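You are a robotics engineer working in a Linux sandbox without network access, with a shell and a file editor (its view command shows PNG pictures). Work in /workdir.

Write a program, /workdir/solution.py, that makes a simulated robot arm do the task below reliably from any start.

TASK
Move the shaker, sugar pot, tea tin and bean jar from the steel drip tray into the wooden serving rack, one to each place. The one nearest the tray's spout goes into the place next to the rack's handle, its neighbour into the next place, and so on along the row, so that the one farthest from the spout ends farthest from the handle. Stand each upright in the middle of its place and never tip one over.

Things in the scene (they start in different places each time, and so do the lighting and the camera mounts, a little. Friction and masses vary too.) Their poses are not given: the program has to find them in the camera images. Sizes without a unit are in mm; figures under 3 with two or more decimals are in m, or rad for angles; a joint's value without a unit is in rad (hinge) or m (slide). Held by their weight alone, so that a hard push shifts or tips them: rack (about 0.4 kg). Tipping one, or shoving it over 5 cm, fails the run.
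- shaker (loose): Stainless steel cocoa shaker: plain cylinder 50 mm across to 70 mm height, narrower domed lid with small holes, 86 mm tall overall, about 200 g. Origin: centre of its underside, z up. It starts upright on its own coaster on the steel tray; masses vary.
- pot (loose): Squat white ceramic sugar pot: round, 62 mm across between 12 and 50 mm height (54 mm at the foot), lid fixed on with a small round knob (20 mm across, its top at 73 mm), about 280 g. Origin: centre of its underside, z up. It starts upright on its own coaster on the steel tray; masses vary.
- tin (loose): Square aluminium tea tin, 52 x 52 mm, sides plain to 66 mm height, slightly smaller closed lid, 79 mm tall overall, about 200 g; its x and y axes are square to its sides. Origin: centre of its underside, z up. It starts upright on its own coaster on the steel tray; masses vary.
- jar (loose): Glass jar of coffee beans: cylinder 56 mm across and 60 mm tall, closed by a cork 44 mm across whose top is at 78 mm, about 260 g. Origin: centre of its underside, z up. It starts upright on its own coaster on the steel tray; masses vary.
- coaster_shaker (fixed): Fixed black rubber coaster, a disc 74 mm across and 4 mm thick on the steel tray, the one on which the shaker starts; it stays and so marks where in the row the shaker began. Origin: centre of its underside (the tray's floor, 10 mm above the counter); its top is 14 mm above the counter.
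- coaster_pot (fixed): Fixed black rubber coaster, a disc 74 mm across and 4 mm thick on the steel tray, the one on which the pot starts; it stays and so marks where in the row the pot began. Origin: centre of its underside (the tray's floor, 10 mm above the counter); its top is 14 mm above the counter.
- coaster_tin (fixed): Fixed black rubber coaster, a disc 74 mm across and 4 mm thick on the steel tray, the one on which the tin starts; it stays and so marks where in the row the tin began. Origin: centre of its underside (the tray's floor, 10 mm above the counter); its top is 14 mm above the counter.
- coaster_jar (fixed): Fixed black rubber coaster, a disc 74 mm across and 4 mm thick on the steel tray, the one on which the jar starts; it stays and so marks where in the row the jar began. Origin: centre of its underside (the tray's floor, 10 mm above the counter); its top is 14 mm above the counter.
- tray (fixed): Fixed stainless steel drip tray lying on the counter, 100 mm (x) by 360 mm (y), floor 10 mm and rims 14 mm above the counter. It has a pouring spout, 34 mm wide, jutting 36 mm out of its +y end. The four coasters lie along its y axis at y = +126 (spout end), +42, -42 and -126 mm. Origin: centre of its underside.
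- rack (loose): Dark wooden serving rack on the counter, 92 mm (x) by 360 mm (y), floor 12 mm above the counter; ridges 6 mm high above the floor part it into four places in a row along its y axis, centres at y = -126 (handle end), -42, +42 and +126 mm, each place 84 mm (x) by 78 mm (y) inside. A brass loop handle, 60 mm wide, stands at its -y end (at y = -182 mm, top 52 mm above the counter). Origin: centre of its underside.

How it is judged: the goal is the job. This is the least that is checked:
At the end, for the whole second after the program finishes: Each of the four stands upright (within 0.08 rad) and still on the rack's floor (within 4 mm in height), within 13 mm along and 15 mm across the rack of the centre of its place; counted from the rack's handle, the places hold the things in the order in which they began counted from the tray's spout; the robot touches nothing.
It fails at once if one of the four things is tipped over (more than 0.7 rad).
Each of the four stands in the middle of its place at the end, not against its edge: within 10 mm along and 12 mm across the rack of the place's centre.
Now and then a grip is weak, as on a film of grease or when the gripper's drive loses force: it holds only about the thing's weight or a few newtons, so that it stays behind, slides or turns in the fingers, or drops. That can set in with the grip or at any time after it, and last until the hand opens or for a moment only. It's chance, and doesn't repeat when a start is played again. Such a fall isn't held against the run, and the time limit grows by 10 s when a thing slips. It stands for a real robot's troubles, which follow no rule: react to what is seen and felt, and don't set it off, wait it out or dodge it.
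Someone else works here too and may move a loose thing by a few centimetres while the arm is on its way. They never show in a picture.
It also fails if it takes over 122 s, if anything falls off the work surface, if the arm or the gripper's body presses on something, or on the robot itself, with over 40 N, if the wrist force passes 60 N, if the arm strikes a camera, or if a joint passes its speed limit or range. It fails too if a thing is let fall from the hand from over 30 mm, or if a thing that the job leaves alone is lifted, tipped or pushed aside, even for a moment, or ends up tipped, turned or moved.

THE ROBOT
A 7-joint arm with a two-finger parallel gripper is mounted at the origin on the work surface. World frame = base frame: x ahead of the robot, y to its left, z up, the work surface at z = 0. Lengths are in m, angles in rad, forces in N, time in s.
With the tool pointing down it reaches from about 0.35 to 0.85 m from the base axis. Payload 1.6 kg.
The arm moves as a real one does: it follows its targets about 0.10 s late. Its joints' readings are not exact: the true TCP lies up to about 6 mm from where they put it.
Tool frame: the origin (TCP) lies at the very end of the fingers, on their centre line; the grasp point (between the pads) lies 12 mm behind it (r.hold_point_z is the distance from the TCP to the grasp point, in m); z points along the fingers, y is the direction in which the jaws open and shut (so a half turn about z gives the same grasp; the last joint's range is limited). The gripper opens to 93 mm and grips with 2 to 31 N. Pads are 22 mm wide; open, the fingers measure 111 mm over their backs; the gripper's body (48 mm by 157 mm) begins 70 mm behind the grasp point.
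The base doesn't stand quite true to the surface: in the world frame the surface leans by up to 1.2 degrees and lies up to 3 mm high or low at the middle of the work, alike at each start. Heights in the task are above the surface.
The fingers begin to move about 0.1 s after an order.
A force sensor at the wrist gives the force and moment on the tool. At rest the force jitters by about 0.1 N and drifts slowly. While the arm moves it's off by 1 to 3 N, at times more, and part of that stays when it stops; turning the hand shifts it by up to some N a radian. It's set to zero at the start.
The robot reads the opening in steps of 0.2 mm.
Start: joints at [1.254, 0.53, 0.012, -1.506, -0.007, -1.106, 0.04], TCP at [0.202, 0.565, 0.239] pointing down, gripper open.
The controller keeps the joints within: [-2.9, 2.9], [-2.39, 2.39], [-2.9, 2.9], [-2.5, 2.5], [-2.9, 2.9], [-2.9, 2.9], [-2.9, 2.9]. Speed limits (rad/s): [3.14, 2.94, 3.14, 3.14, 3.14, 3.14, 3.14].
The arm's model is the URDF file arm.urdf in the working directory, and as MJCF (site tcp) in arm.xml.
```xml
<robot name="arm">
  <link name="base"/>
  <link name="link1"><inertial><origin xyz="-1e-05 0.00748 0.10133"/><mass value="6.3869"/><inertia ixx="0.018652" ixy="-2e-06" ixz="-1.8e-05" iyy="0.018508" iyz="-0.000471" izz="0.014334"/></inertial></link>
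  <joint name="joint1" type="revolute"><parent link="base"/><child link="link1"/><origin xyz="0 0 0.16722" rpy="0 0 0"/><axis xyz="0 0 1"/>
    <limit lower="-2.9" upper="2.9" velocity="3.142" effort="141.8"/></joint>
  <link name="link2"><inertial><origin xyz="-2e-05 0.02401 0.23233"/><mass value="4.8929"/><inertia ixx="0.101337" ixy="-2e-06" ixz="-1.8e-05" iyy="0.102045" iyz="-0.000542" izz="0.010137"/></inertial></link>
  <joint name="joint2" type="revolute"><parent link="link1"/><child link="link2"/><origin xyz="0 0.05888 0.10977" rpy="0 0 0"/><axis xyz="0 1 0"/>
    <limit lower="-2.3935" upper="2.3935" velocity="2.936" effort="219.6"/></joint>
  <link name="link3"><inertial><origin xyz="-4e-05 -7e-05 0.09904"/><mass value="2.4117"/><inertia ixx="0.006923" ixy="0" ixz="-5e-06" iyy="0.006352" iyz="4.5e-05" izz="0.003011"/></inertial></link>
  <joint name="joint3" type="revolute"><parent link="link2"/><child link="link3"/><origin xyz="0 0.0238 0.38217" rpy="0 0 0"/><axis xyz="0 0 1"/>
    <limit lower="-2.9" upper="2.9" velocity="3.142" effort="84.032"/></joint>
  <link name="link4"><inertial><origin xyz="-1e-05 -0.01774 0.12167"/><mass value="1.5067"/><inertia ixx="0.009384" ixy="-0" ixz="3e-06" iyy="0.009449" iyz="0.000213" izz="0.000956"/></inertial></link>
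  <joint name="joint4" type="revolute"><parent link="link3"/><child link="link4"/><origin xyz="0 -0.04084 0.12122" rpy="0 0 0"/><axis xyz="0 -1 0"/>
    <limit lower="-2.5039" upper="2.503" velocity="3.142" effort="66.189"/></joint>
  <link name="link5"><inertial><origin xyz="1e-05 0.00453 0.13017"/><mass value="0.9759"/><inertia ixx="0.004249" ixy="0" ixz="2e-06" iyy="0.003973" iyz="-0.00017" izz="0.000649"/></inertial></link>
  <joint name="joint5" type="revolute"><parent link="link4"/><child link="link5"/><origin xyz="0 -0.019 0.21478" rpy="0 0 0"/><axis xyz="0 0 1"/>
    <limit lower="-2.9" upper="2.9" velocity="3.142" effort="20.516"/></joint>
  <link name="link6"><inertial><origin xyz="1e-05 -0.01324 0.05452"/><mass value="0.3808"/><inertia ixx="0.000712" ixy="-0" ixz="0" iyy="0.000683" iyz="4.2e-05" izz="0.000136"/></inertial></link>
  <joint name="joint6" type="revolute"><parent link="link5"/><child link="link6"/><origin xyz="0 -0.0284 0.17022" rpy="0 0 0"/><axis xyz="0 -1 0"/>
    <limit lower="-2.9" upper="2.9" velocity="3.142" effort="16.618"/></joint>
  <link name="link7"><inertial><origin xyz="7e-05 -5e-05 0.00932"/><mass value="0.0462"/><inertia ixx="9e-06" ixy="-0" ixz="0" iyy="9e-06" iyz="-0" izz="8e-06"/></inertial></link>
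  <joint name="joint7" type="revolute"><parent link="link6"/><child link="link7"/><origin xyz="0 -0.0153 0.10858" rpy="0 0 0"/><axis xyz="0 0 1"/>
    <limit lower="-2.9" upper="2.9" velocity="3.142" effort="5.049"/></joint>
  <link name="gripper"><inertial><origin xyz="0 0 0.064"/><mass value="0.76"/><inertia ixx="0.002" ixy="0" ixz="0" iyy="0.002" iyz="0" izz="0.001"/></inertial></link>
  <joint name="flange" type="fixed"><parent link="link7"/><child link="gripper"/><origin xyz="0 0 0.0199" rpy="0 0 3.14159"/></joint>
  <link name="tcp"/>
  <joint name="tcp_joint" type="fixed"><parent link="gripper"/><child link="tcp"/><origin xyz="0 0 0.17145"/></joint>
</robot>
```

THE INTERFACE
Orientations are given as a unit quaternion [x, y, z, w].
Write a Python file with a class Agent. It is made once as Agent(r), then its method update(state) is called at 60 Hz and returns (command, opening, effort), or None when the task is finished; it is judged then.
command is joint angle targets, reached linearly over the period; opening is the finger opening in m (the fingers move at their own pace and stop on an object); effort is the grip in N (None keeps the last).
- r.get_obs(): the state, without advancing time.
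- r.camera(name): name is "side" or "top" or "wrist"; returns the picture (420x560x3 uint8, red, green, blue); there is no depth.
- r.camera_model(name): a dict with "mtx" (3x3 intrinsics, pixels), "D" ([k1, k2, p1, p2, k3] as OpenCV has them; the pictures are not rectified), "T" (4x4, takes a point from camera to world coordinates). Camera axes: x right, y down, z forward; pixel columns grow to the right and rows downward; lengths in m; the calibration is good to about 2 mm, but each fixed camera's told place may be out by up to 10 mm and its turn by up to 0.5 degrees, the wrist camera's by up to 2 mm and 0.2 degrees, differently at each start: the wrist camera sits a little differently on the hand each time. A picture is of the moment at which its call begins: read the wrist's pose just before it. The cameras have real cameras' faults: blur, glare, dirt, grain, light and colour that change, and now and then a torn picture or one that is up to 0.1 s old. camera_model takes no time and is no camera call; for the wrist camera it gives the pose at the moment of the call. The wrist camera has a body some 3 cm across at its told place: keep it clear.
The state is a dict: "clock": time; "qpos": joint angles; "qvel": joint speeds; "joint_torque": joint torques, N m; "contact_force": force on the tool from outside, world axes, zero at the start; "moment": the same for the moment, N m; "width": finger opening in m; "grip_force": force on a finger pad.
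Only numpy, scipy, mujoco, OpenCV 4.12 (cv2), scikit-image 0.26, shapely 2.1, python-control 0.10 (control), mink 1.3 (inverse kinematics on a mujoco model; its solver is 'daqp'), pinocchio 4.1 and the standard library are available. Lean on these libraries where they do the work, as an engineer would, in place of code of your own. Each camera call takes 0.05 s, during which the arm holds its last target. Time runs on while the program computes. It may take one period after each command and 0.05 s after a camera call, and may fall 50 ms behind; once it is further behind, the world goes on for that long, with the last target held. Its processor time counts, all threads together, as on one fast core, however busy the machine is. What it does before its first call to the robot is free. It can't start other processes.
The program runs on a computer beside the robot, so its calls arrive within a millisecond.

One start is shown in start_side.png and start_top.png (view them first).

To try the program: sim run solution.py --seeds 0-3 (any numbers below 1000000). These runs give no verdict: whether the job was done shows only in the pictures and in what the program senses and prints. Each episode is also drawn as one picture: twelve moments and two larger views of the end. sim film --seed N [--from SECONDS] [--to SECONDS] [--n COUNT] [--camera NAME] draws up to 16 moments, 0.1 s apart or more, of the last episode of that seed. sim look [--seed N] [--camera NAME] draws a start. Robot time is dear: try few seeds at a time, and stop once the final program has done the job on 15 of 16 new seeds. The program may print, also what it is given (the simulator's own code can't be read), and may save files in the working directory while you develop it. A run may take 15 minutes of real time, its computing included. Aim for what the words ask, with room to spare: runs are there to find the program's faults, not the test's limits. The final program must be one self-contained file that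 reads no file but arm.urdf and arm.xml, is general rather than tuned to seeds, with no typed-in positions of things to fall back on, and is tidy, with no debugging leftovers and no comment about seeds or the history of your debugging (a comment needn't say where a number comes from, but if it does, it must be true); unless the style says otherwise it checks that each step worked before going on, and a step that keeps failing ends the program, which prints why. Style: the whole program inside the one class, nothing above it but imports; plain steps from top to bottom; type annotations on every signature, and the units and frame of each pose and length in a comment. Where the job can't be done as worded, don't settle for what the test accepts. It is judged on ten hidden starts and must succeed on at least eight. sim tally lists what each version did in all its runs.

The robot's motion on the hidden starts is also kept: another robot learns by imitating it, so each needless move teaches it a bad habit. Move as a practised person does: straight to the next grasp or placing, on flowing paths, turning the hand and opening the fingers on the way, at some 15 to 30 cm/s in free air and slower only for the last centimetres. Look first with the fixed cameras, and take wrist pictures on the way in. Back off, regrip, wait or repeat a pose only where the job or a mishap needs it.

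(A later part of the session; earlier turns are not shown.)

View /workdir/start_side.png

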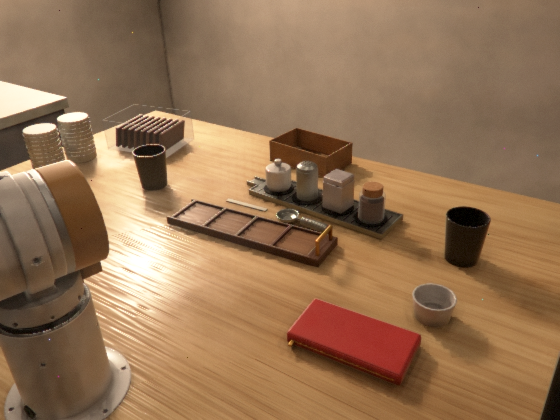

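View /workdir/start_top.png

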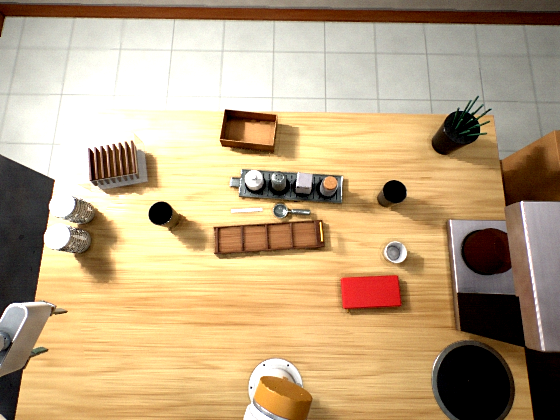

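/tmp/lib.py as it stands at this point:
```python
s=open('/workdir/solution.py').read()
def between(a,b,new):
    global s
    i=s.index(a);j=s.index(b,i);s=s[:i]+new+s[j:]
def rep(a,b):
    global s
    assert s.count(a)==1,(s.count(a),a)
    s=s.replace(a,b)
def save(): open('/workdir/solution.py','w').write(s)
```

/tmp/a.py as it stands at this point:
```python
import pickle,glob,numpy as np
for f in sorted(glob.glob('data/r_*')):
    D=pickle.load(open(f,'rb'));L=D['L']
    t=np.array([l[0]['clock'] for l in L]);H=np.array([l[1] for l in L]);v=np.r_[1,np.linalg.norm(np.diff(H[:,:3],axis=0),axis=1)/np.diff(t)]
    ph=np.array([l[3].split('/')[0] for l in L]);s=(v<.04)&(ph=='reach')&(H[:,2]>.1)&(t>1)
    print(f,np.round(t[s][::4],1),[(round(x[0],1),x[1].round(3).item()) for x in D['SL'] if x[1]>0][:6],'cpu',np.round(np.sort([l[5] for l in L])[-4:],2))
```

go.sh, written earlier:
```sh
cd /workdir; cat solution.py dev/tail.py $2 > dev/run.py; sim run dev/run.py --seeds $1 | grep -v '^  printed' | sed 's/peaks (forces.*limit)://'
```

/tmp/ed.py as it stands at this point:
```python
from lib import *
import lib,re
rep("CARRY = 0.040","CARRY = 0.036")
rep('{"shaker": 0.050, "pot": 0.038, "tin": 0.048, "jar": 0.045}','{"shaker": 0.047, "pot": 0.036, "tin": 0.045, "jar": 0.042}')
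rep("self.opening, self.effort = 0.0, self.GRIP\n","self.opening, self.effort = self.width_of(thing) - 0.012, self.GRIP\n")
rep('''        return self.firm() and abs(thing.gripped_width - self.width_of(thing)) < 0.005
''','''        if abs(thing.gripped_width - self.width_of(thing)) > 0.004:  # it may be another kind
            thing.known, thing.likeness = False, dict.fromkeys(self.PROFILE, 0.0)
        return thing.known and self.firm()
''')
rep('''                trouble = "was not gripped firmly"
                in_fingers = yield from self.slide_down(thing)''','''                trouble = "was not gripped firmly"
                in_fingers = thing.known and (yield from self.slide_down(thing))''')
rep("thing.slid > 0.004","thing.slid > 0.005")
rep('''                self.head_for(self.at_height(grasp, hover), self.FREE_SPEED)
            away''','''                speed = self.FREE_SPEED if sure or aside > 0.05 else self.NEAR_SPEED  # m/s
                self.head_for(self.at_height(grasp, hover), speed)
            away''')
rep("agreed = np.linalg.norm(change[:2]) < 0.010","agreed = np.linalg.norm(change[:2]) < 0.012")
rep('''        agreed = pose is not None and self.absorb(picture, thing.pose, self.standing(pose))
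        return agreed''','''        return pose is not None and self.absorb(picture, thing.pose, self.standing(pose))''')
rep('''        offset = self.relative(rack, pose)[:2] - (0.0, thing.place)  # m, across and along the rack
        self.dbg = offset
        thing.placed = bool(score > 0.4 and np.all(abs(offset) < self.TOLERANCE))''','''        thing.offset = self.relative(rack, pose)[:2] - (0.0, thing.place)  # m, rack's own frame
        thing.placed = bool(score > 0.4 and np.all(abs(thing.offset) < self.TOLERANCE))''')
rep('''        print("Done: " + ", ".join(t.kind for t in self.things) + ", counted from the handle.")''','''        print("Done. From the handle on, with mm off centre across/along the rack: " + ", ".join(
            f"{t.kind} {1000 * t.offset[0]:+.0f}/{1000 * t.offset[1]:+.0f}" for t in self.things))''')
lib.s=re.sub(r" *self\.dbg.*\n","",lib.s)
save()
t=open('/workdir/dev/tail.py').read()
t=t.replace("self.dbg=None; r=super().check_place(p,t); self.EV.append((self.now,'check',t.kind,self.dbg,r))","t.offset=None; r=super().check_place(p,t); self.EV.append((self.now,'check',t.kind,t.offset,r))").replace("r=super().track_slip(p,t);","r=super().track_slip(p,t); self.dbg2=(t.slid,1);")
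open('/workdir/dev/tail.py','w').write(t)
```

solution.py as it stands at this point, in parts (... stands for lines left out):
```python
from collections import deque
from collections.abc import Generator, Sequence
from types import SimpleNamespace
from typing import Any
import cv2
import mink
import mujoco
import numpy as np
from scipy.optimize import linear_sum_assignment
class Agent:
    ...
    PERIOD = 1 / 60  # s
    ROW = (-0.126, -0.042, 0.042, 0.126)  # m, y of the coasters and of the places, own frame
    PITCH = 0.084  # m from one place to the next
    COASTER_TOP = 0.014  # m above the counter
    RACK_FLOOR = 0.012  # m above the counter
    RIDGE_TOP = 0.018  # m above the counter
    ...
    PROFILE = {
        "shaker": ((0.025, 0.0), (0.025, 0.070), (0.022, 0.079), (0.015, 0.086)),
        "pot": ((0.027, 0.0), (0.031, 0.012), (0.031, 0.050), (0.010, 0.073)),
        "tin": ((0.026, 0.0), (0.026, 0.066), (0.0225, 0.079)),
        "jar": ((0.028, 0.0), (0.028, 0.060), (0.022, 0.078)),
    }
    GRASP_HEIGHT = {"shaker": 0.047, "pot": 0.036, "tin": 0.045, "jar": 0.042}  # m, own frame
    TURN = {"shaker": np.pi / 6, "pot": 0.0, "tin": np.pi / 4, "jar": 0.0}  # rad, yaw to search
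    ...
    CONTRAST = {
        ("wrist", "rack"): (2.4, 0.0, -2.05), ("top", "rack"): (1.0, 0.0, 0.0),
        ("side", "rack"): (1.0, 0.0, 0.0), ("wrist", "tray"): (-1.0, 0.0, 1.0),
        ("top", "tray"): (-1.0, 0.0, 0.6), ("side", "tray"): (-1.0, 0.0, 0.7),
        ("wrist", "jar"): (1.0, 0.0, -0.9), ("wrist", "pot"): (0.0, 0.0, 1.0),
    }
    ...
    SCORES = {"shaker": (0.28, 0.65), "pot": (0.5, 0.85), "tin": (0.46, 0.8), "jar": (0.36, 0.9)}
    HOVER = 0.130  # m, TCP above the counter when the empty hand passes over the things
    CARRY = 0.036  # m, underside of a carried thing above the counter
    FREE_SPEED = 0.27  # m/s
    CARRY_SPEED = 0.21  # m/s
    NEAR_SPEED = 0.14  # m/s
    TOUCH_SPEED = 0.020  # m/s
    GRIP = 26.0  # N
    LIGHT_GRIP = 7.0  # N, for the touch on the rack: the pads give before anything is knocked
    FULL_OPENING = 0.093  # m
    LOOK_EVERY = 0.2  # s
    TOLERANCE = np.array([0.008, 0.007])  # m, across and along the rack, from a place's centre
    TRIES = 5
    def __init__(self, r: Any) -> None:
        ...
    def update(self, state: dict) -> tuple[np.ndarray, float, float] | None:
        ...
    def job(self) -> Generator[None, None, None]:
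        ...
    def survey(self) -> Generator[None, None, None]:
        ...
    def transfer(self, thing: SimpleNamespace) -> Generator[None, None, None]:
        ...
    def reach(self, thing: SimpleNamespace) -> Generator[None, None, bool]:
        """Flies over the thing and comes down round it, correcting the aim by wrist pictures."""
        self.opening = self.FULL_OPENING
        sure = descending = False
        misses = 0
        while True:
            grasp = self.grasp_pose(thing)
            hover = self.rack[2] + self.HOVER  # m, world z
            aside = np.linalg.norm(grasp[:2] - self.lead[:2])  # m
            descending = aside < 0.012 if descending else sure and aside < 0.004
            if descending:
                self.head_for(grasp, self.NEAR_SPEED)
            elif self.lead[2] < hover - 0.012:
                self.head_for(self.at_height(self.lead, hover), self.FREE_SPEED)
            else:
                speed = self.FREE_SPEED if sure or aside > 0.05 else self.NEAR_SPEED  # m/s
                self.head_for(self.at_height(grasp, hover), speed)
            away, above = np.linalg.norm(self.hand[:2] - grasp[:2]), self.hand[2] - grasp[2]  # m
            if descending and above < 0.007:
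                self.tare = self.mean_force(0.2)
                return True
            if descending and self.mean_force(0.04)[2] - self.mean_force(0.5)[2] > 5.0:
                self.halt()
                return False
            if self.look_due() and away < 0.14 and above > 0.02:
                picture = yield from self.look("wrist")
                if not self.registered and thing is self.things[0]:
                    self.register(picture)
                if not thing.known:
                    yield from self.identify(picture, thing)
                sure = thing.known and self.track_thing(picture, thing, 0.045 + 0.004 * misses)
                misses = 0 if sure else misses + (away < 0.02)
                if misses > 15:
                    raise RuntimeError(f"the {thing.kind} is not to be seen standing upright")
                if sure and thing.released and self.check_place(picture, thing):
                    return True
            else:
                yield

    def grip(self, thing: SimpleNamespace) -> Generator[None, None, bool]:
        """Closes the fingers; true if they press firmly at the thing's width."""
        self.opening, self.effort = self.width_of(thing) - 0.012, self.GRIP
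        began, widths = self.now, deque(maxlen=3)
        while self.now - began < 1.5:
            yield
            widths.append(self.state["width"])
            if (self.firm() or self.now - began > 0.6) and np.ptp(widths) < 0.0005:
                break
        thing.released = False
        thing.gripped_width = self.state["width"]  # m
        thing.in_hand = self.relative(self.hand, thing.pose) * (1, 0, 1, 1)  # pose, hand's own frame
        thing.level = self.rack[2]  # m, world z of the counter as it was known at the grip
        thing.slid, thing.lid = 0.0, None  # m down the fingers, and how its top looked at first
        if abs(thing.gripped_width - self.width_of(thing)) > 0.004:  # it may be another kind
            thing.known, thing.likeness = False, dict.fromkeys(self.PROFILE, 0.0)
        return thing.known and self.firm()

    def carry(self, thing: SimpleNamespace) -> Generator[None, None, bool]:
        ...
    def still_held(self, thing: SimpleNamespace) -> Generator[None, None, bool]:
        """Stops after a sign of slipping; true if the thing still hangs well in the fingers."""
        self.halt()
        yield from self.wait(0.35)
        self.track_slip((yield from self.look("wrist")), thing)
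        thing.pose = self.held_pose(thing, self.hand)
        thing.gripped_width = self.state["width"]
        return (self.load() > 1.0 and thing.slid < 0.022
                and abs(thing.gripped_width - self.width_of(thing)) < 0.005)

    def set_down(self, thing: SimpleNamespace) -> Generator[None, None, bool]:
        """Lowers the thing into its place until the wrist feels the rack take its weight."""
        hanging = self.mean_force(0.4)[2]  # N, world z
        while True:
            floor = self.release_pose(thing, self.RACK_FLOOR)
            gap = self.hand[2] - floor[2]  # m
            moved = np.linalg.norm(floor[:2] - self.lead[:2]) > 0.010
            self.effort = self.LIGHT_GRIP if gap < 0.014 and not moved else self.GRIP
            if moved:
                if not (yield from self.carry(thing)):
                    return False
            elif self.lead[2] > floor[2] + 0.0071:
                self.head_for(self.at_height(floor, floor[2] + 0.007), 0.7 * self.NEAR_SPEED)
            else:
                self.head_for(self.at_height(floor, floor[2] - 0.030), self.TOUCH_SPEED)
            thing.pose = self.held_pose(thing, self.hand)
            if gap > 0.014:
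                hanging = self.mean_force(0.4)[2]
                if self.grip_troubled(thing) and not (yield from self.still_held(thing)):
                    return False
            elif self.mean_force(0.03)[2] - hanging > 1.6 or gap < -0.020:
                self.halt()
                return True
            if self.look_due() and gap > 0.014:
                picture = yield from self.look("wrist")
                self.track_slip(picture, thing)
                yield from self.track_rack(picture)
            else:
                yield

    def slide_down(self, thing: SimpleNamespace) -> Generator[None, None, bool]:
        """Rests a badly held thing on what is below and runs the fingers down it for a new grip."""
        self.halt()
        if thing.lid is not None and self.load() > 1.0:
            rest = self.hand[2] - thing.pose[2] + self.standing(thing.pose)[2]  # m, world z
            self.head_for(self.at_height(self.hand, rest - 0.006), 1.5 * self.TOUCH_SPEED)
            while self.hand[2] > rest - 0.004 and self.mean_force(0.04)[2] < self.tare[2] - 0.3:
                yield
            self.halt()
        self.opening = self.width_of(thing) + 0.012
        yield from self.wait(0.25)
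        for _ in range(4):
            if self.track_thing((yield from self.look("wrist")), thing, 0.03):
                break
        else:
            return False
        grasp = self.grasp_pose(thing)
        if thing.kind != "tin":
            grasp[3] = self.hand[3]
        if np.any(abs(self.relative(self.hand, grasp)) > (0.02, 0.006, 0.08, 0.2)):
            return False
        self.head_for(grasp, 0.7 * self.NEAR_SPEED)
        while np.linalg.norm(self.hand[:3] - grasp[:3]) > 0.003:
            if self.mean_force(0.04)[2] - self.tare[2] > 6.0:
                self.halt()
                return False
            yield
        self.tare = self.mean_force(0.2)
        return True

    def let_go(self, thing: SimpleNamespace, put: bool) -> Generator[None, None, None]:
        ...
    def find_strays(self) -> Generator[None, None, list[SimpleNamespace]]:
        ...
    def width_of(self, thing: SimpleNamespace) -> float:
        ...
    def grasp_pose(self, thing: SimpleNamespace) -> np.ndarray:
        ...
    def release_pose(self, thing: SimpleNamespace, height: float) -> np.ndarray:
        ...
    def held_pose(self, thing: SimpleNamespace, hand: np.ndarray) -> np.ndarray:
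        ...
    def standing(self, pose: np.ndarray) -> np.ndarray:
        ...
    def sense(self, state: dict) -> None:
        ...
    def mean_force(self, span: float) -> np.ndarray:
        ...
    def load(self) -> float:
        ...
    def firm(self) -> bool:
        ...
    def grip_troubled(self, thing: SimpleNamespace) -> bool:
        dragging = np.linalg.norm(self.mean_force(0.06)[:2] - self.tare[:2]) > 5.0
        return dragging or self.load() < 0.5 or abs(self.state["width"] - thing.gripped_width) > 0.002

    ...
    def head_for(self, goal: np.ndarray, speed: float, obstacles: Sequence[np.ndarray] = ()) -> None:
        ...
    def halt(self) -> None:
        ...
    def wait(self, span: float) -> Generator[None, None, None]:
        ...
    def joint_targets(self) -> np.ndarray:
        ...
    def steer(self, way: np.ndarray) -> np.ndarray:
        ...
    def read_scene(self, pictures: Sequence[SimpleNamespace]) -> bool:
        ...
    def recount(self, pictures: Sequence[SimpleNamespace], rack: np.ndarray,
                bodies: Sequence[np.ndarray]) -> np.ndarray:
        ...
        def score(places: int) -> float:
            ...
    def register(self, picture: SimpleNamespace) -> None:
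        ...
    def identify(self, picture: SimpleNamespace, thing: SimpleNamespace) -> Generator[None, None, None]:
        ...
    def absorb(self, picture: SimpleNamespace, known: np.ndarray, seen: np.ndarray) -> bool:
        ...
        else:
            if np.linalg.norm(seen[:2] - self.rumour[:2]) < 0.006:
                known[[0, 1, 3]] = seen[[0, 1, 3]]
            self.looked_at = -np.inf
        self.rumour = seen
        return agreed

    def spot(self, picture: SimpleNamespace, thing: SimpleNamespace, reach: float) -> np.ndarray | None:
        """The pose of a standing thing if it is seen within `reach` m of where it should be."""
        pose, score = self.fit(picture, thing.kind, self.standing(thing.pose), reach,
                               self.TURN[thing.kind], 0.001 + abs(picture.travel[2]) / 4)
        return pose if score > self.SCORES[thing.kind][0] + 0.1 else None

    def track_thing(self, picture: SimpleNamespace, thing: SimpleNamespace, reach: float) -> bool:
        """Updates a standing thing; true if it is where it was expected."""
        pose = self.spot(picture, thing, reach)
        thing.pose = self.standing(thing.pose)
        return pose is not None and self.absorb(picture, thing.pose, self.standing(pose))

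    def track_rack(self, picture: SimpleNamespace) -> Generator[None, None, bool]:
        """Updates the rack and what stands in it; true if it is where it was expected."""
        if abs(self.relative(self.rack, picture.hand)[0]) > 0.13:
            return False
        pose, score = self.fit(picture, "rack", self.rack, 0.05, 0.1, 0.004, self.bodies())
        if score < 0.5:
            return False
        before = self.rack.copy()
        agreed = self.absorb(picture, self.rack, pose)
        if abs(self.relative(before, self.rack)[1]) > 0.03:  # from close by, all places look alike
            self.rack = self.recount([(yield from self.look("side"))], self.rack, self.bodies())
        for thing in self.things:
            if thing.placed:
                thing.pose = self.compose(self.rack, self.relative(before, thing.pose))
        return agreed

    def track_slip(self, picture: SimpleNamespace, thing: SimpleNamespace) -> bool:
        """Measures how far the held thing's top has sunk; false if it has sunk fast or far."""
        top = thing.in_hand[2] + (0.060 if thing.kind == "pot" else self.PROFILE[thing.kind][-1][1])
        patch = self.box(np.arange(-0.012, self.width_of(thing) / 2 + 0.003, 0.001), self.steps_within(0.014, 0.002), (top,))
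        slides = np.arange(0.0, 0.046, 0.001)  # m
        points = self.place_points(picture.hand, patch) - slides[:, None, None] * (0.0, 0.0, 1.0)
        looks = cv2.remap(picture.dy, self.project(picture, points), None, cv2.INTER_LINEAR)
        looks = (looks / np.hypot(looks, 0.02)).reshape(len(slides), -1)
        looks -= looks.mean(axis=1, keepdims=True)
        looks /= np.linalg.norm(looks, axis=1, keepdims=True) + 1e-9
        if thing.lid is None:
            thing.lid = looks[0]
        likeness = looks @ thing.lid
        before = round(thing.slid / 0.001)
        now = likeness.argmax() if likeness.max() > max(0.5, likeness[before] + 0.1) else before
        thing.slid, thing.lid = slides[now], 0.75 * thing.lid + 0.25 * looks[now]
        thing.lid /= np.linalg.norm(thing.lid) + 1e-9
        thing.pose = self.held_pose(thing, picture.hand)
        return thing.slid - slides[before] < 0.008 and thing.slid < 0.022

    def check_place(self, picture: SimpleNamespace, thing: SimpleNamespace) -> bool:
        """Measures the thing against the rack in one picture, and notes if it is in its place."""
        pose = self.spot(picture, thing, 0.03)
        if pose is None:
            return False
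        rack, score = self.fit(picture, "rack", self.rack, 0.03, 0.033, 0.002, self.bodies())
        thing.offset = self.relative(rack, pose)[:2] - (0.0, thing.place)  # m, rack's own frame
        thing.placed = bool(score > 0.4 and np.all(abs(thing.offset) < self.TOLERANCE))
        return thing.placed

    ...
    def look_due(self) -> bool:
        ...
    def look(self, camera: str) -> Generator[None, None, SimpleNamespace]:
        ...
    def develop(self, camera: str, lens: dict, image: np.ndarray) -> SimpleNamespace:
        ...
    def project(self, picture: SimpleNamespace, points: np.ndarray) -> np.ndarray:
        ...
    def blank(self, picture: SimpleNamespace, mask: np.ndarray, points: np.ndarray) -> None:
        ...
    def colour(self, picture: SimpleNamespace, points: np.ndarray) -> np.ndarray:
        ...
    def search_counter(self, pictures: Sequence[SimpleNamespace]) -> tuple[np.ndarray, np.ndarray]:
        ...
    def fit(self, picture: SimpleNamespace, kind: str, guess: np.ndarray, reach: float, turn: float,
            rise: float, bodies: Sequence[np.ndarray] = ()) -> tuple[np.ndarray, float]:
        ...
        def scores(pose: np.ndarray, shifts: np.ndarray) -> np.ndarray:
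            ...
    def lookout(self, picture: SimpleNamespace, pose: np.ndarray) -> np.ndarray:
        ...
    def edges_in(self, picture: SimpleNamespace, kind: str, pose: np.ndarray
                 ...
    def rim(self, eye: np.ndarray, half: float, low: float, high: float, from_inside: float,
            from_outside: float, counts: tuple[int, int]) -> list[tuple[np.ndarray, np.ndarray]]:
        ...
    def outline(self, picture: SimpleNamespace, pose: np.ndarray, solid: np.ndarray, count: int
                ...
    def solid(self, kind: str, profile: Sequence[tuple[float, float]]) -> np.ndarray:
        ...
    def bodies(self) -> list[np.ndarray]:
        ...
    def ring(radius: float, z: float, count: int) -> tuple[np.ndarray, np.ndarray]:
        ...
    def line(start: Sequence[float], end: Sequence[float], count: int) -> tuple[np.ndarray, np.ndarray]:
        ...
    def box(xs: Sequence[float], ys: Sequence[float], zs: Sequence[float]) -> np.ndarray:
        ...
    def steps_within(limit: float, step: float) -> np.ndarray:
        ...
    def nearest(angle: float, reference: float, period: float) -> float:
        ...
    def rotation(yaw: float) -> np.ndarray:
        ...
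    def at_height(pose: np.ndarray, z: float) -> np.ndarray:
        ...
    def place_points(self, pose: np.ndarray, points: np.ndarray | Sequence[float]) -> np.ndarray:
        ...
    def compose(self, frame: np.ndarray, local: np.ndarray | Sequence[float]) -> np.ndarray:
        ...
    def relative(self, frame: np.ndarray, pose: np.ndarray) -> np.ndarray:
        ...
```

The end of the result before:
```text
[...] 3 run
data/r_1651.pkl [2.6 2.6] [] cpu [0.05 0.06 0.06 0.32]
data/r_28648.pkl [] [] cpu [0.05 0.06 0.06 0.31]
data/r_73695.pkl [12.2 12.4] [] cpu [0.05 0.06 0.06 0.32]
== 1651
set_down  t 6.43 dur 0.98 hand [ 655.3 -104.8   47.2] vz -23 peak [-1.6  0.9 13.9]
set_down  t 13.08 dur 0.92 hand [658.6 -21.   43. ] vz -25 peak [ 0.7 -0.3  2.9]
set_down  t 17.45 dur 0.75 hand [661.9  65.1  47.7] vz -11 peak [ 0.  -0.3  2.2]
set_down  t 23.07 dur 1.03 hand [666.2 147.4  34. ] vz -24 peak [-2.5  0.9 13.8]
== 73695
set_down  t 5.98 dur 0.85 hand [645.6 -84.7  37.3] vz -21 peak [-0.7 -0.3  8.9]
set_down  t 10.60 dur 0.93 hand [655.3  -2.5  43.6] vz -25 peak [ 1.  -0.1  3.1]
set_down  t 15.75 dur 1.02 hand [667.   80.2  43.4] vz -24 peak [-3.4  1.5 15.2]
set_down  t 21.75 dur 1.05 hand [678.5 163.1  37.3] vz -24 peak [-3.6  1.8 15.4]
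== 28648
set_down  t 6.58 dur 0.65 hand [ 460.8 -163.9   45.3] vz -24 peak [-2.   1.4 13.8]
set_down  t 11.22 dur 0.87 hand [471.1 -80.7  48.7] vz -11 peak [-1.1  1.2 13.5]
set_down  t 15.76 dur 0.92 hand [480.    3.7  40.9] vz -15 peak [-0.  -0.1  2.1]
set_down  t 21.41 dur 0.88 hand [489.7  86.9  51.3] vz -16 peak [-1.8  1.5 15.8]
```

```bash
cd /workdir; python dev/show.py 1651 8.3 14 | grep -v rack | cut -c1-170; cp /tmp/m.png /tmp/m0.png; python dev/show.py 61360 17.2 20.5 >/dev/null; cp /tmp/m1.png /tmp/a1.png;  python dev/show.py 87618 17.7 21 >/dev/null; cp /tmp/m1.png /tmp/a2.png; python dev/show.py 87618 4.9 8 > /dev/null; python -c "
import cv2,numpy as np
cv2.imwrite('/tmp/m2.png',np.vstack([cv2.imread(f'/tmp/{n}.png')[:600] for n in('a1','a2','m1')]))"
```

View /tmp/m0.png

View /tmp/m2.png

```text
24 8.50 reach      wrist tin    0.72 [467.4  59.2  15.3  60.4] d [ 0.3 -1.8  2.1 -9.8] trav [  0.9   0.2 -16.6] ('hand', array([   -0.9,    -0.5,   -57.4, -1567.5]))
28 10.20 slide_down wrist tin    0.78 [471.7  56.4  13.2  79.3] d [ 1.4 -1.5  0.  18.7] trav [-0.  -0.   0.1] ('hand', array([   -2.7,    -0.9,   -57.1, -1554.2]))
36 13.85 let_go     wrist tin    0.96 [658.  -15.1  22.1 -40.5] d [-0.6  5.7 10.3 -1.1] trav [-6.2  0.  22.9] ('hand', array([    6.1,    -5.9,  -104.3, -1575.6]))
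```

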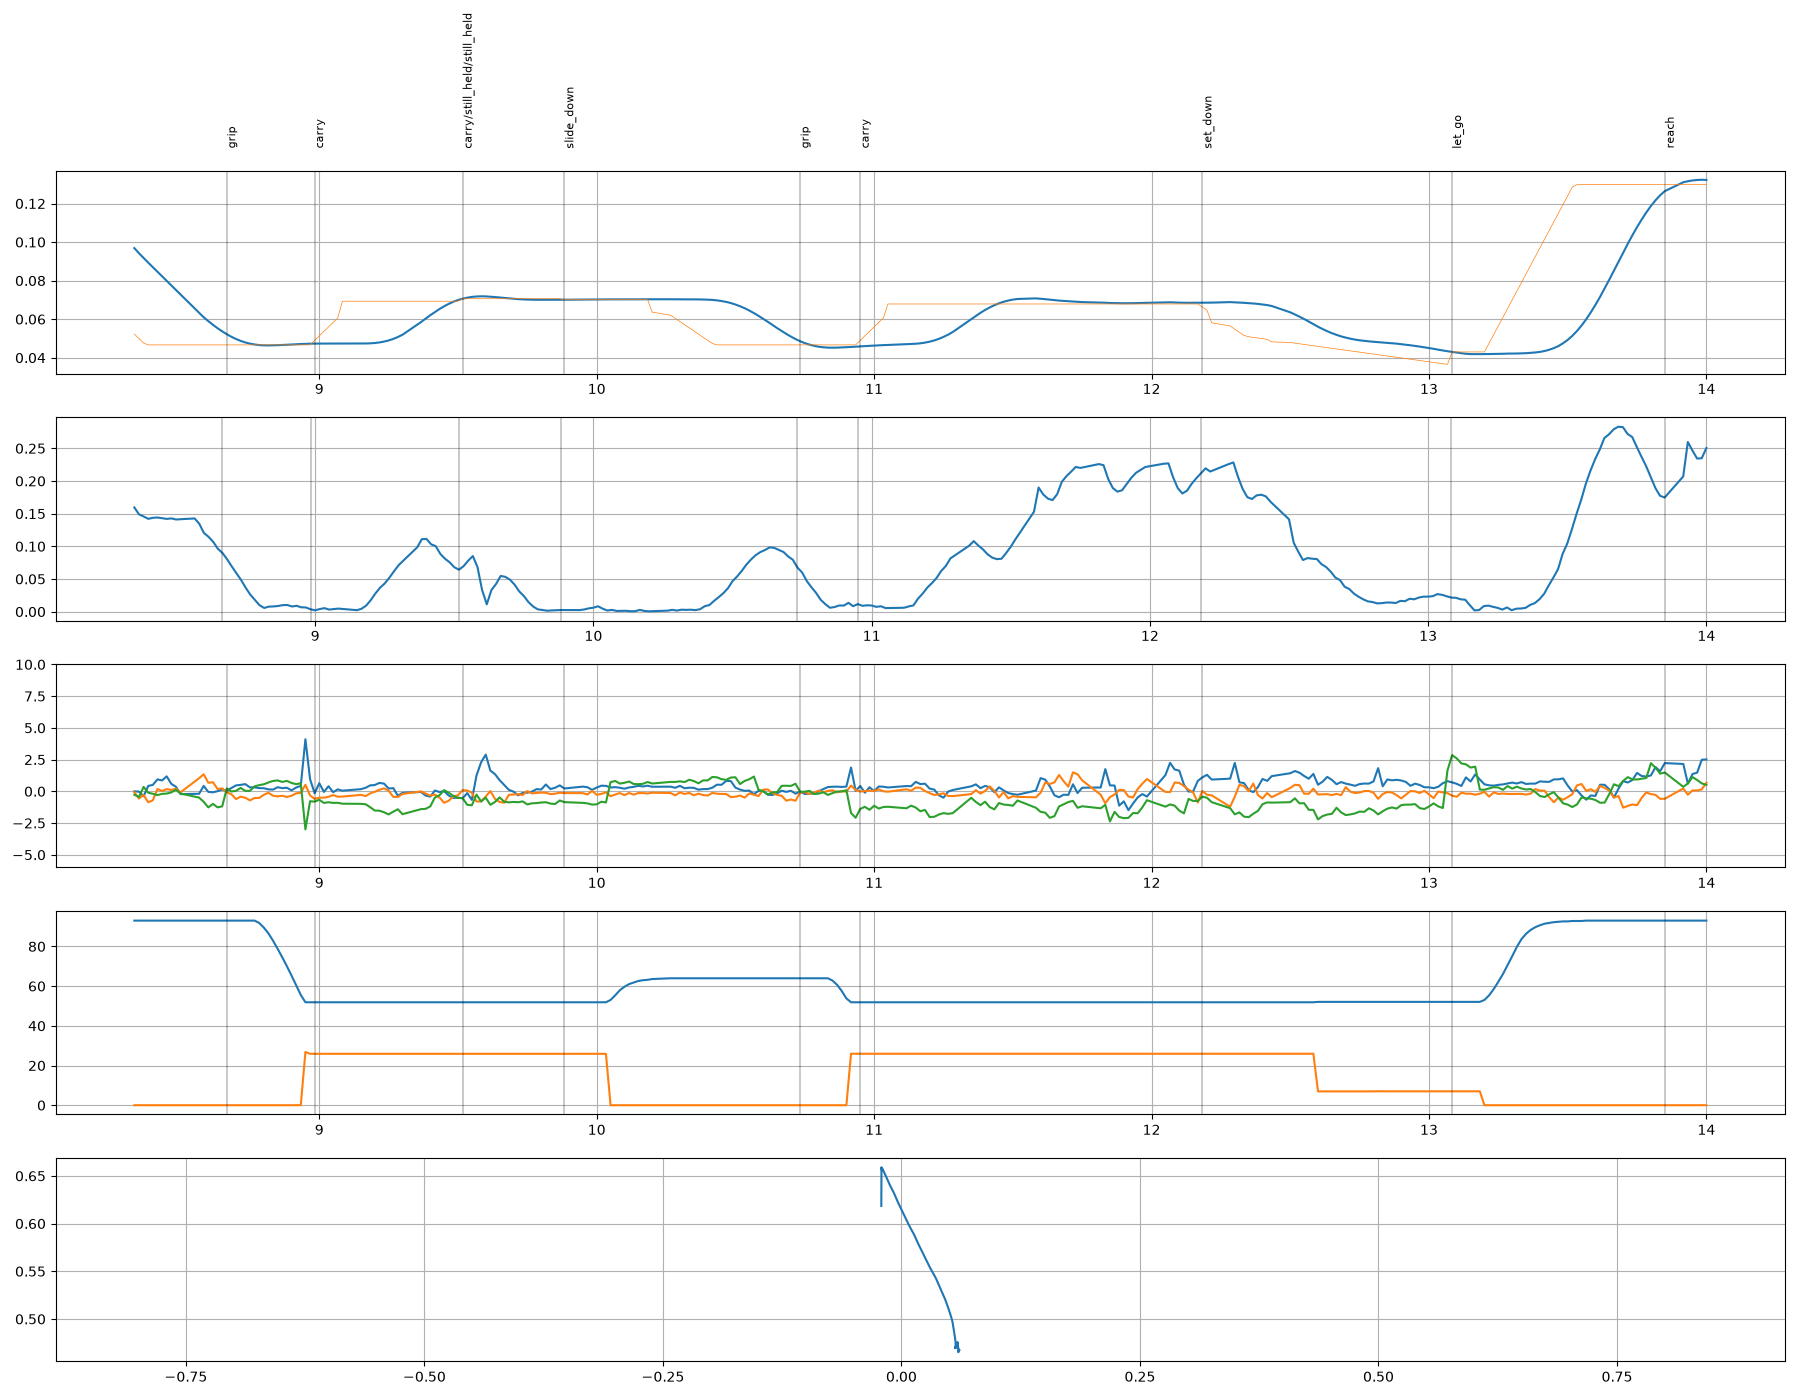

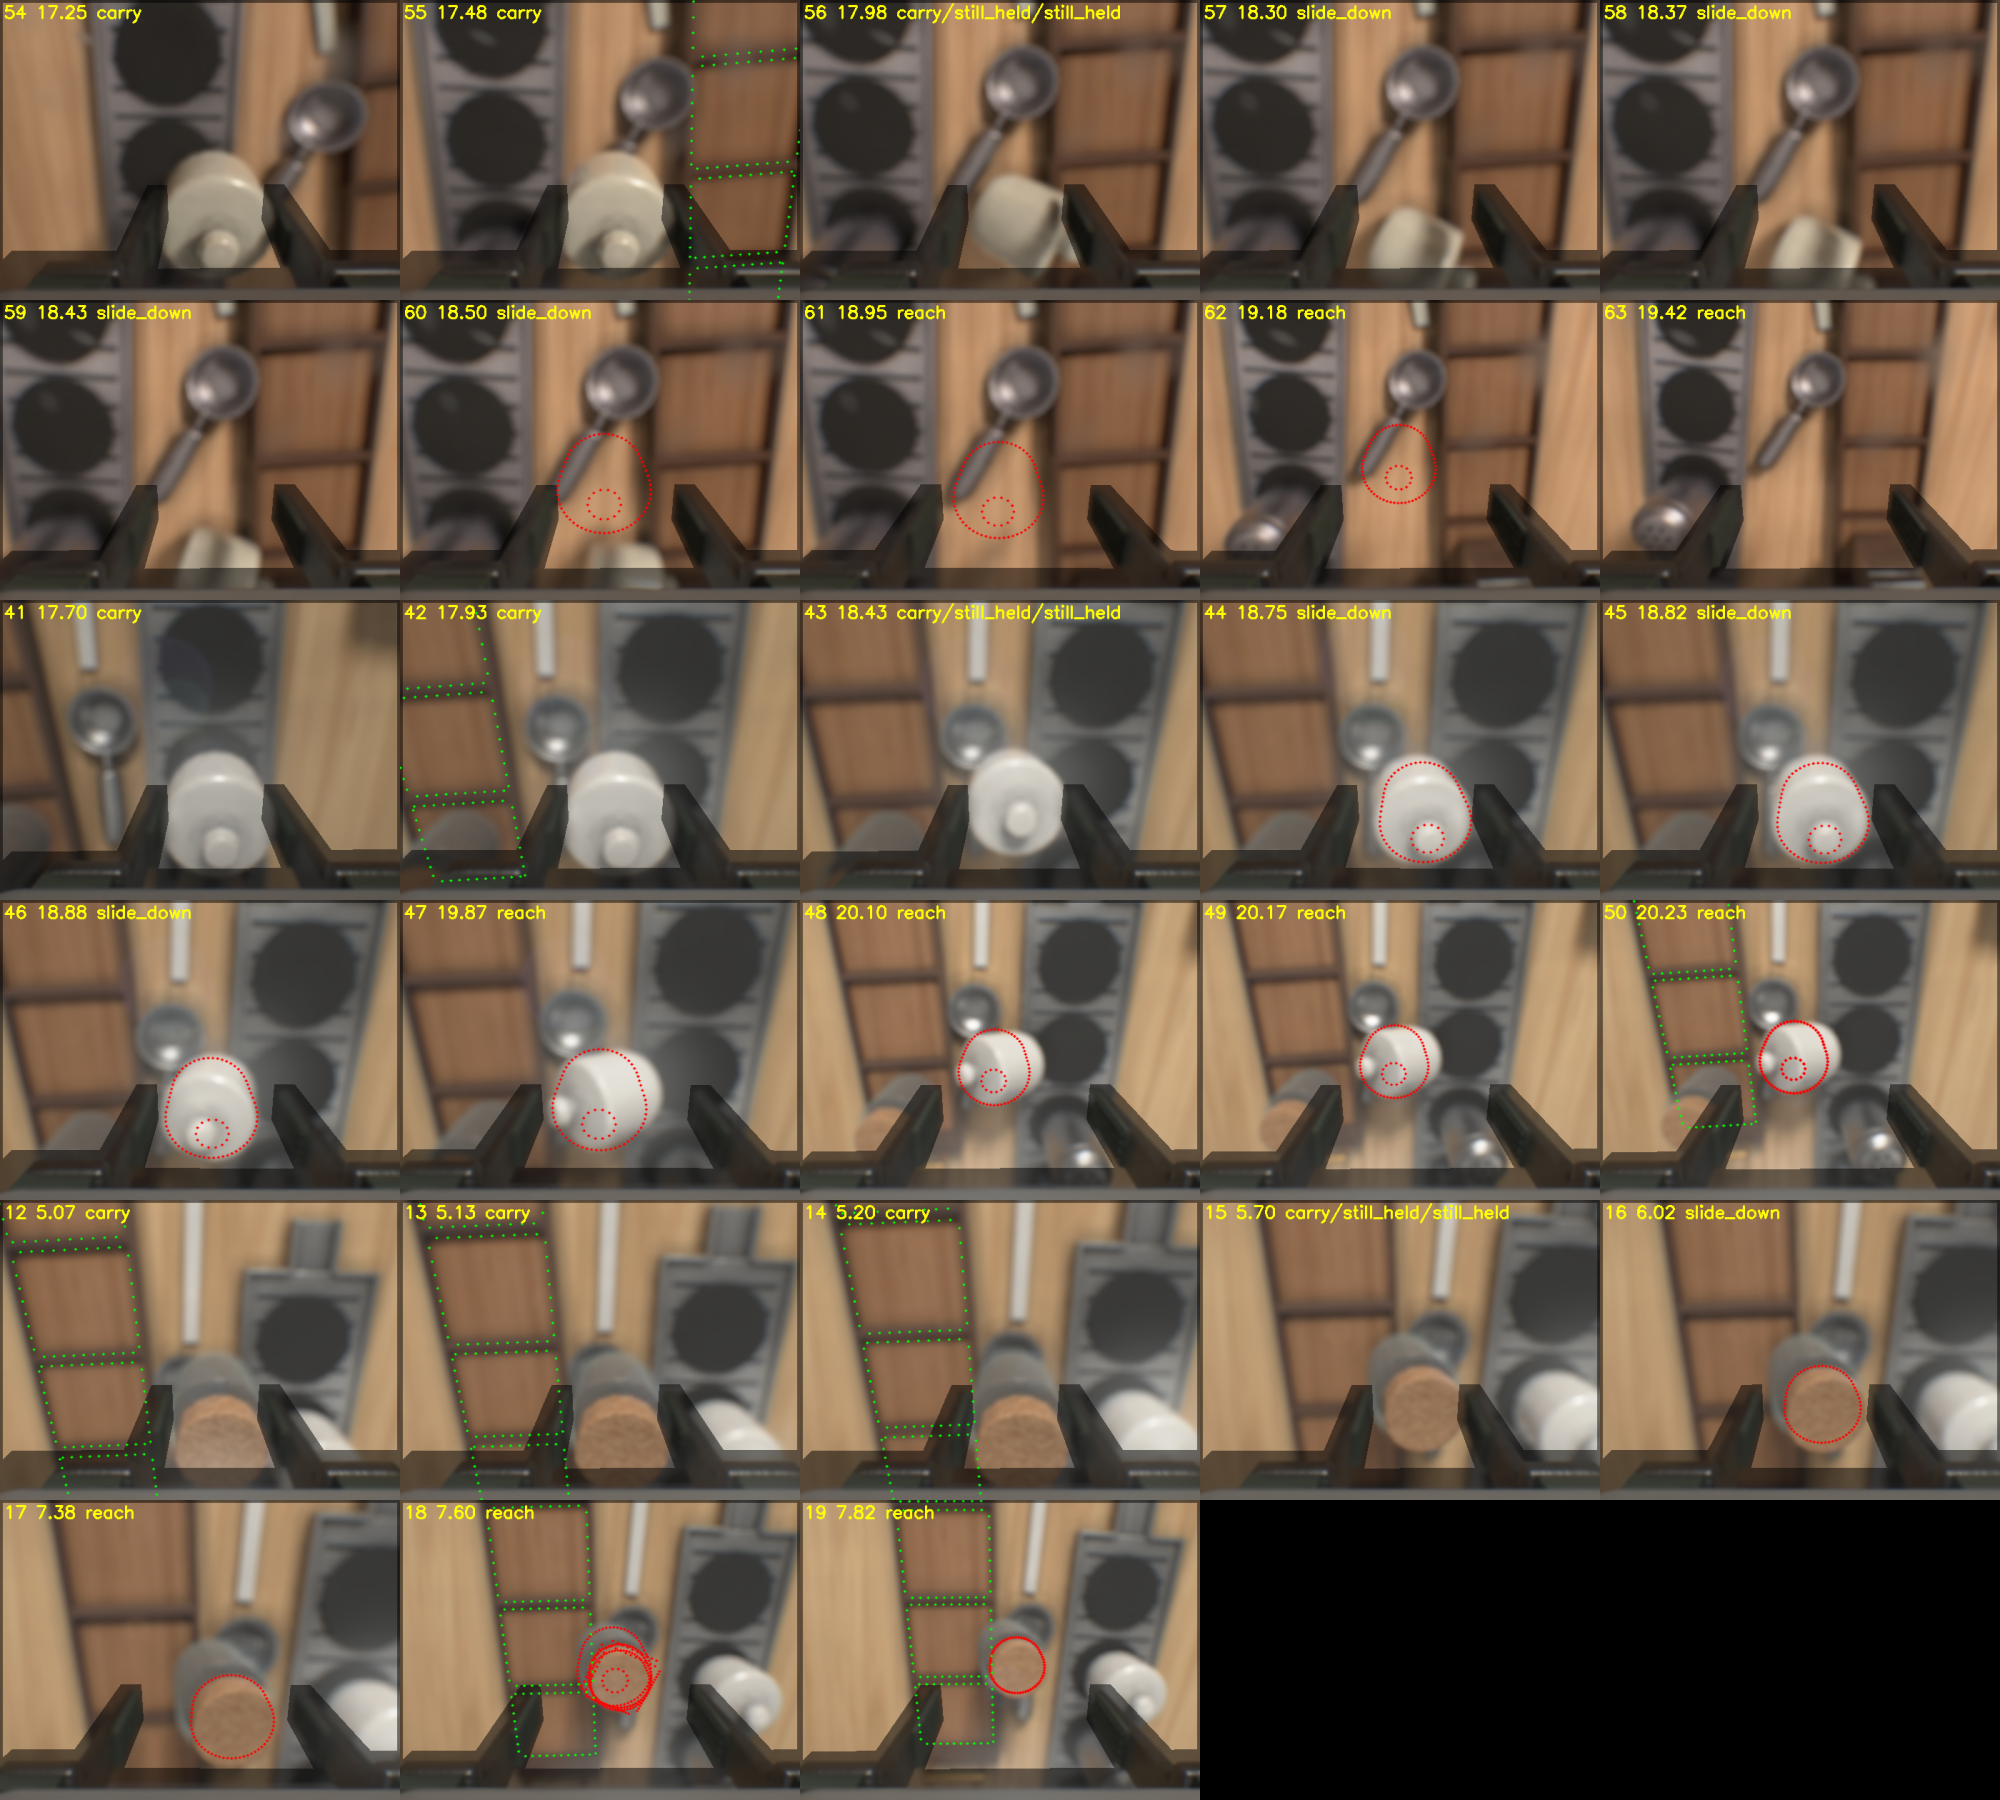

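```bash
cd /workdir; cat > /tmp/ed.py <<'E'
from lib import *
rep('''            if descending and above < 0.007:
                self.tare = self.mean_force(0.2)
''','''            if descending and above < 0.006:
''')
rep('''            widths.append(self.state["width"])
''','''            widths.append(self.state["width"])
            if len(widths) == 1 or widths[-1] > self.width_of(thing) + 0.008:  # still empty, at rest
                self.tare = self.mean_force(0.1)
''')
rep('''        self.tare = self.mean_force(0.2)
        return True

    def let_go''','''        return True

    def let_go''')
rep("thing.slid, thing.lid = 0.0, None  # m down the fingers, and how its top looked at first","thing.slid, thing.lid = 0.0, None  # m down the fingers, and how its top looks in the hand\n        thing.lid_seen = False")
between('''        thing.gripped_width = self.state["width"]
        return (self.load()''','    def set_down','''        thing.gripped_width = self.state["width"]
        if abs(thing.gripped_width - self.width_of(thing)) > 0.004 or thing.slid > 0.022:
            return False
        if thing.lid_seen and thing.slid < 0.006:  # it is seen to hang, so the force zero has drifted
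            self.tare[2] += max(1.5 - self.load(), 0.0)
        return self.load() > 1.0

''')
rep("        self.dbg2 = (slides[now], likeness[now])\n","") if False else None
rep("        thing.slid, thing.lid = slides[now], 0.75","        thing.lid_seen = likeness[now] > 0.5\n        thing.slid, thing.lid = slides[now], 0.75")
rep("        if thing.lid is not None and self.load() > 1.0:\n","        self.effort = self.LIGHT_GRIP if self.load() < 1.0 else self.GRIP\n        if thing.lid is not None and (self.load() > 1.0 or thing.lid_seen):\n") if False else None
between("        if thing.lid is not None and self.load() > 1.0:","        self.opening = self.width_of(thing) + 0.012",'''        rest = self.hand[2] - thing.pose[2] + self.standing(thing.pose)[2]  # m, world z of the hand
        if thing.lid_seen or self.load() > 1.0:
            self.head_for(self.at_height(self.hand, min(rest - 0.006, self.hand[2])), self.TOUCH_SPEED)
            while self.hand[2] > rest - 0.004 and self.mean_force(0.03)[2] < self.tare[2] - 0.3:
                yield
            self.halt()
''')
rep("elif self.mean_force(0.03)[2] - hanging > 1.6 or gap < -0.020:","elif self.mean_force(0.03)[2] > max(hanging + 1.8, self.tare[2] - 0.3) or gap < -0.020:")
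between("    def spot","    def track_rack",'''    def spot(self, picture: SimpleNamespace, thing: SimpleNamespace, reach: float
             ) -> tuple[np.ndarray | None, np.ndarray]:
        """The pose of a standing thing, if it is seen within `reach` m of where it should be.

        While the hand rises or sinks, the thing's apparent size tells whether the picture is old;
        the second result is the shift (m, world axes, as a pose) that this has caused.
        """
        guess, best = self.standing(thing.pose), (-np.inf, None, np.zeros(4))
        for age in (0.0, 0.4, 0.8) if abs(picture.travel[2]) > 0.006 else (0.0,):
            shift = np.append(age * picture.travel, 0.0)
            pose, score = self.fit(picture, thing.kind, guess + shift, 0.012 if age else reach,
                                   self.TURN[thing.kind], 0.001)
            if score - 0.06 * age > best[0]:
                best = score - 0.06 * age, pose - shift, shift
        score, pose, shift = best
        return pose if score > self.SCORES[thing.kind][0] + 0.1 else None, shift

    def track_thing(self, picture: SimpleNamespace, thing: SimpleNamespace, reach: float) -> bool:
        """Updates a standing thing; true if it is where it was expected."""
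        pose, _ = self.spot(picture, thing, reach)
        thing.pose = self.standing(thing.pose)
        return pose is not None and self.absorb(picture, thing.pose, self.standing(pose))

''')
rep("        pose = self.spot(picture, thing, 0.03)","        pose, shift = self.spot(picture, thing, 0.03)")
rep("self.rack, 0.03, 0.033, 0.002, self.bodies())","self.rack + shift, 0.03, 0.033, 0.001, self.bodies())")
rep("thing.offset = self.relative(rack, pose)[:2] - (0.0, thing.place)  # m, rack's own frame","thing.offset = self.relative(rack - shift, pose)[:2] - (0.0, thing.place)  # m, rack's frame")
save()
E
python /tmp/ed.py; cat > /tmp/a.py <<'E'
import sys;sys.path.insert(0,'/workdir')
from solution import *
import pickle,glob,time
np.set_printoptions(precision=1,suppress=True,linewidth=200)
A=Agent(None);A.tray=np.array([9.,9,0,0]);O=[];N=[];C0=[];C1=[];T=[];loads=[];W=[]
for f in sorted(glob.glob('data/r_*')):
    if f[7:-4] in('87618','61360','54370'):continue
    D=pickle.load(open(f,'rb'));L=D['L']
    for i,(c,l,im,st,ph,tr) in enumerate(D['P']):
        F=[x for x in D['F'] if x[0]==i]
        if not F or c!='wrist' or not(ph=='let_go' or ph=='reach' and tr[2]<-.008) or F[0][1] not in A.PROFILE or F[0][4]<.45:continue
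        A.history.clear();A.sense(st);p=A.develop(c,l,im);p.travel=tr;x=F[0];A.standing=lambda q:q.copy()
        t=time.time();q,sh=A.spot(p,SimpleNamespace(kind=x[1],pose=x[2]),.045);T.append(time.time()-t)
        if q is None:print('lost',f,i,x[1],x[4]);continue
        (C0 if ph=='let_go' else O).append((x[3]-x[2])[:2]);(C1 if ph=='let_go' else N).append((q-x[2])[:2])
    t=np.array([l[0]['clock'] for l in L]);Fz=np.array([l[0]['contact_force'][2] for l in L]);ph=[l[3].split('/')[0] for l in L];w=np.array([l[0]['width'] for l in L])
    for i in range(1,len(L)):
        if ph[i]=='carry' and ph[i-1]=='grip':
            j=max(k for k in range(i) if w[k]>w[i]+.008);tare=Fz[(t<=t[j])&(t>=t[j]-.1)].mean()
            e=next(k for k in range(i,len(L)) if ph[k] not in('carry','set_down'));ks=[k for k in range(i,e) if t[i]+.35<t[k]<t[e]-.3]
            ld=[tare-Fz[(t<=t[k])&(t>=t[k]-.12)].mean() for k in ks];loads.append(min(ld));W.append(np.median(ld))
for n,v in(('descent old',O),('new',N),('check old',C0),('new',C1)):v=np.array(v)*1000;print(n,len(v),v.mean(0),v.std(0),abs(v).max(0))
print(np.percentile(T,[50,100])*1000,'ms; min loads',np.sort(loads)[:12],'weights',np.sort(W)[:8])
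E
python /tmp/a.py
```

```text
lost data/r_79372.pkl 37 tin 0.5799952149391174
lost data/r_79372.pkl 38 tin 0.6435545682907104
descent old 92 [0.1 0. ] [0.8 1.3] [3.1 5.5]
new 92 [ 0.3 -0.3] [0.9 1.7] [3.  5.5]
check old 54 [0.1 0.9] [1.4 2.3] [4.5 7.4]
new 54 [0.1 1. ] [1.2 2.6] [2.9 7.4]
[24.6 61.1] ms; min loads [0.6 0.6 0.7 0.7 0.7 0.9 1.  1.  1.  1.1 1.1 1.1] weights [1.2 1.4 1.5 1.6 1.7 1.7 1.7 1.7]
```

```bash
cd /workdir; cat > /tmp/ed.py <<'E'
from lib import *
rep("self.load() < 0.5 or","self.load() < 0.25 or")
rep("        return pose if score > self.SCORES[thing.kind][0] + 0.1 else None, shift","""        expected = np.linalg.norm(pose[:2] - guess[:2]) < 0.008  # then a fainter match will do
        return pose if score > self.SCORES[thing.kind][0] + (0.0 if expected else 0.1) else None, shift""")
save()
E
python /tmp/ed.py; cat > dev/audit.py <<'E'

_Log = Agent
class Agent(_Log):
    def job(self):
        yield from super().job()
        out=[]
        for t in self.things[::-1]:
            g=self.compose(self.rack,(0,t.place-.075,.15,np.pi/2));self.head_for(g,.25)
            while np.linalg.norm(self.hand[:3]-g[:3])>.003: yield
            yield from self.wait(.15)
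            p=yield from self.look('wrist')
            q,s=self.fit(p,t.kind,self.standing(t.pose),.02,self.TURN[t.kind],.003);r,s2=self.fit(p,'rack',self.rack,.01,.033,.002,self.bodies())
            out.append((t.kind,np.round((self.relative(r,q)[:2]-(0,t.place))*1000,1).tolist(),round(s,2),round(s2,2)))
        print('AUDIT',out[::-1])
E
sh dev/go.sh 1,26,29,31,32,33 dev/audit.py | grep -v drawn
```

```text
seed 1: ran (27.26 s, 0.34 s of it while the program computed)
   {'wrist_N': 11.89, 'joint_speed': 0.29}
    22.1 s: the tin was not seen in the middle of its place
    Done. From the handle on, with mm off centre across/along the rack: pot -2/-3, shaker -0/-1, jar +1/-1, tin +2/+4
    AUDIT [('pot', [-1.8, -1.2], 0.88, 0.83), ('shaker', [-3.2, -1.0], 0.79, 0.74), ('jar', [-2.5, -0.6], 0.96, 0.72), ('tin', [4.6, 1.1], 0.93, 0.53)]
    log 83654 doubt 0 slip [0. 1.] [('pot', [-2.1, -3.2]), ('shaker', [-0.5, -1.0]), ('jar', [1.0, -0.6]), ('tin', [-28.3, 5.5]), ('tin', [-28.5, 4.8]), ('tin', [4.7, 4.6]), ('tin', [2.1, 4.2])]
seed 26: ran (27.26 s, 0.33 s of it while the program computed)
   {'wrist_N': 12.46, 'joint_speed': 0.29}
    Done. From the handle on, with mm off centre across/along the rack: jar +1/-2, shaker +1/+0, tin -1/+6, pot +0/+1
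    AUDIT [('jar', [0.3, -3.3], 0.95, 0.92), ('shaker', [-0.1, -0.4], 0.81, 0.91), ('tin', [-0.8, -0.7], 0.94, 0.84), ('pot', [0.3, 1.1], 0.88, 0.86)]
    log 79372 doubt 0 slip [0. 1.] [('jar', [0.6, -2.1]), ('shaker', [0.6, 0.1]), ('tin', [1.3, 8.1]), ('tin', [-1.4, 6.1]), ('pot', [0.0, 1.2])]
seed 29: ran (27.24 s, 0.33 s of it while the program computed)
   {'wrist_N': 10.48, 'joint_speed': 0.29}
    Done. From the handle on, with mm off centre across/along the rack: shaker +2/-0, tin +2/+2, jar +0/+2, pot +2/+4
    AUDIT [('shaker', [2.6, 0.1], 0.82, 0.84), ('tin', [1.0, -1.1], 0.94, 0.84), ('jar', [0.3, -1.5], 0.96, 0.81), ('pot', [0.6, 4.1], 0.88, 0.78)]
    log 1651 doubt 0 slip [0. 1.] [('shaker', [2.1, -0.1]), ('tin', [2.3, 2.5]), ('jar', [0.1, 2.2]), ('pot', [1.8, 3.6])]
seed 31: ran (27.09 s, 0.38 s of it while the program computed)
   {'wrist_N': 12.45, 'joint_speed': 0.3}; upsets: ['rack was moved 18 mm at 3.5 s']
    Done. From the handle on, with mm off centre across/along the rack: jar +3/-6, tin +3/-1, pot +2/+1, shaker +3/+1
    AUDIT [('jar', [1.1, 0.3], 0.96, 0.71), ('tin', [4.0, -4.5], 0.88, 0.66), ('pot', [1.9, 1.8], 0.9, 0.65), ('shaker', [2.0, -0.8], 0.77, 0.56)]
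    log 28648 doubt 0 slip [0. 1.] [('jar', [3.2, -5.5]), ('tin', [2.7, -1.2]), ('pot', [1.6, 1.4]), ('shaker', [2.6, 0.6])]
seed 32: ran (26.82 s, 0.33 s of it while the program computed)
   {'wrist_N': 10.91, 'joint_speed': 0.29}
    Done. From the handle on, with mm off centre across/along the rack: pot -2/-2, jar +0/-2, shaker +1/+2, tin +0/-1
    AUDIT [('pot', [-1.2, -1.9], 0.89, 0.92), ('jar', [-0.4, -2.0], 0.95, 0.9), ('shaker', [0.5, -0.5], 0.82, 0.92), ('tin', [-0.9, 0.0], 0.97, 0.75)]
    log 87482 doubt 0 slip [0. 1.] [('pot', [-2.1, -2.3]), ('jar', [0.1, -2.0]), ('shaker', [0.6, 2.4]), ('tin', [0.2, -0.6])]
seed 33: ran (29.3 s, 0.32 s of it while the program computed)
   {'wrist_N': 11.98, 'joint_speed': 0.28}; upsets: ['rack was moved 18 mm at 4.7 s']
    15.6 s: the shaker slipped
    Done. From the handle on, with mm off centre across/along the rack: tin -1/+1, jar +0/+1, shaker +0/-1, pot -0/-0
    AUDIT [('tin', [0.5, -1.8], 0.95, 0.98), ('jar', [0.9, -0.3], 0.95, 0.96), ('shaker', [0.4, -1.6], 0.83, 0.96), ('pot', [-0.2, 0.2], 0.88, 0.93)]
    log 18482 doubt 0 slip [0. 1.] [('tin', [-0.6, 1.1]), ('jar', [0.4, 1.5]), ('shaker', [0.1, -0.6]), ('pot', [-0.3, -0.0])]
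6 run
```

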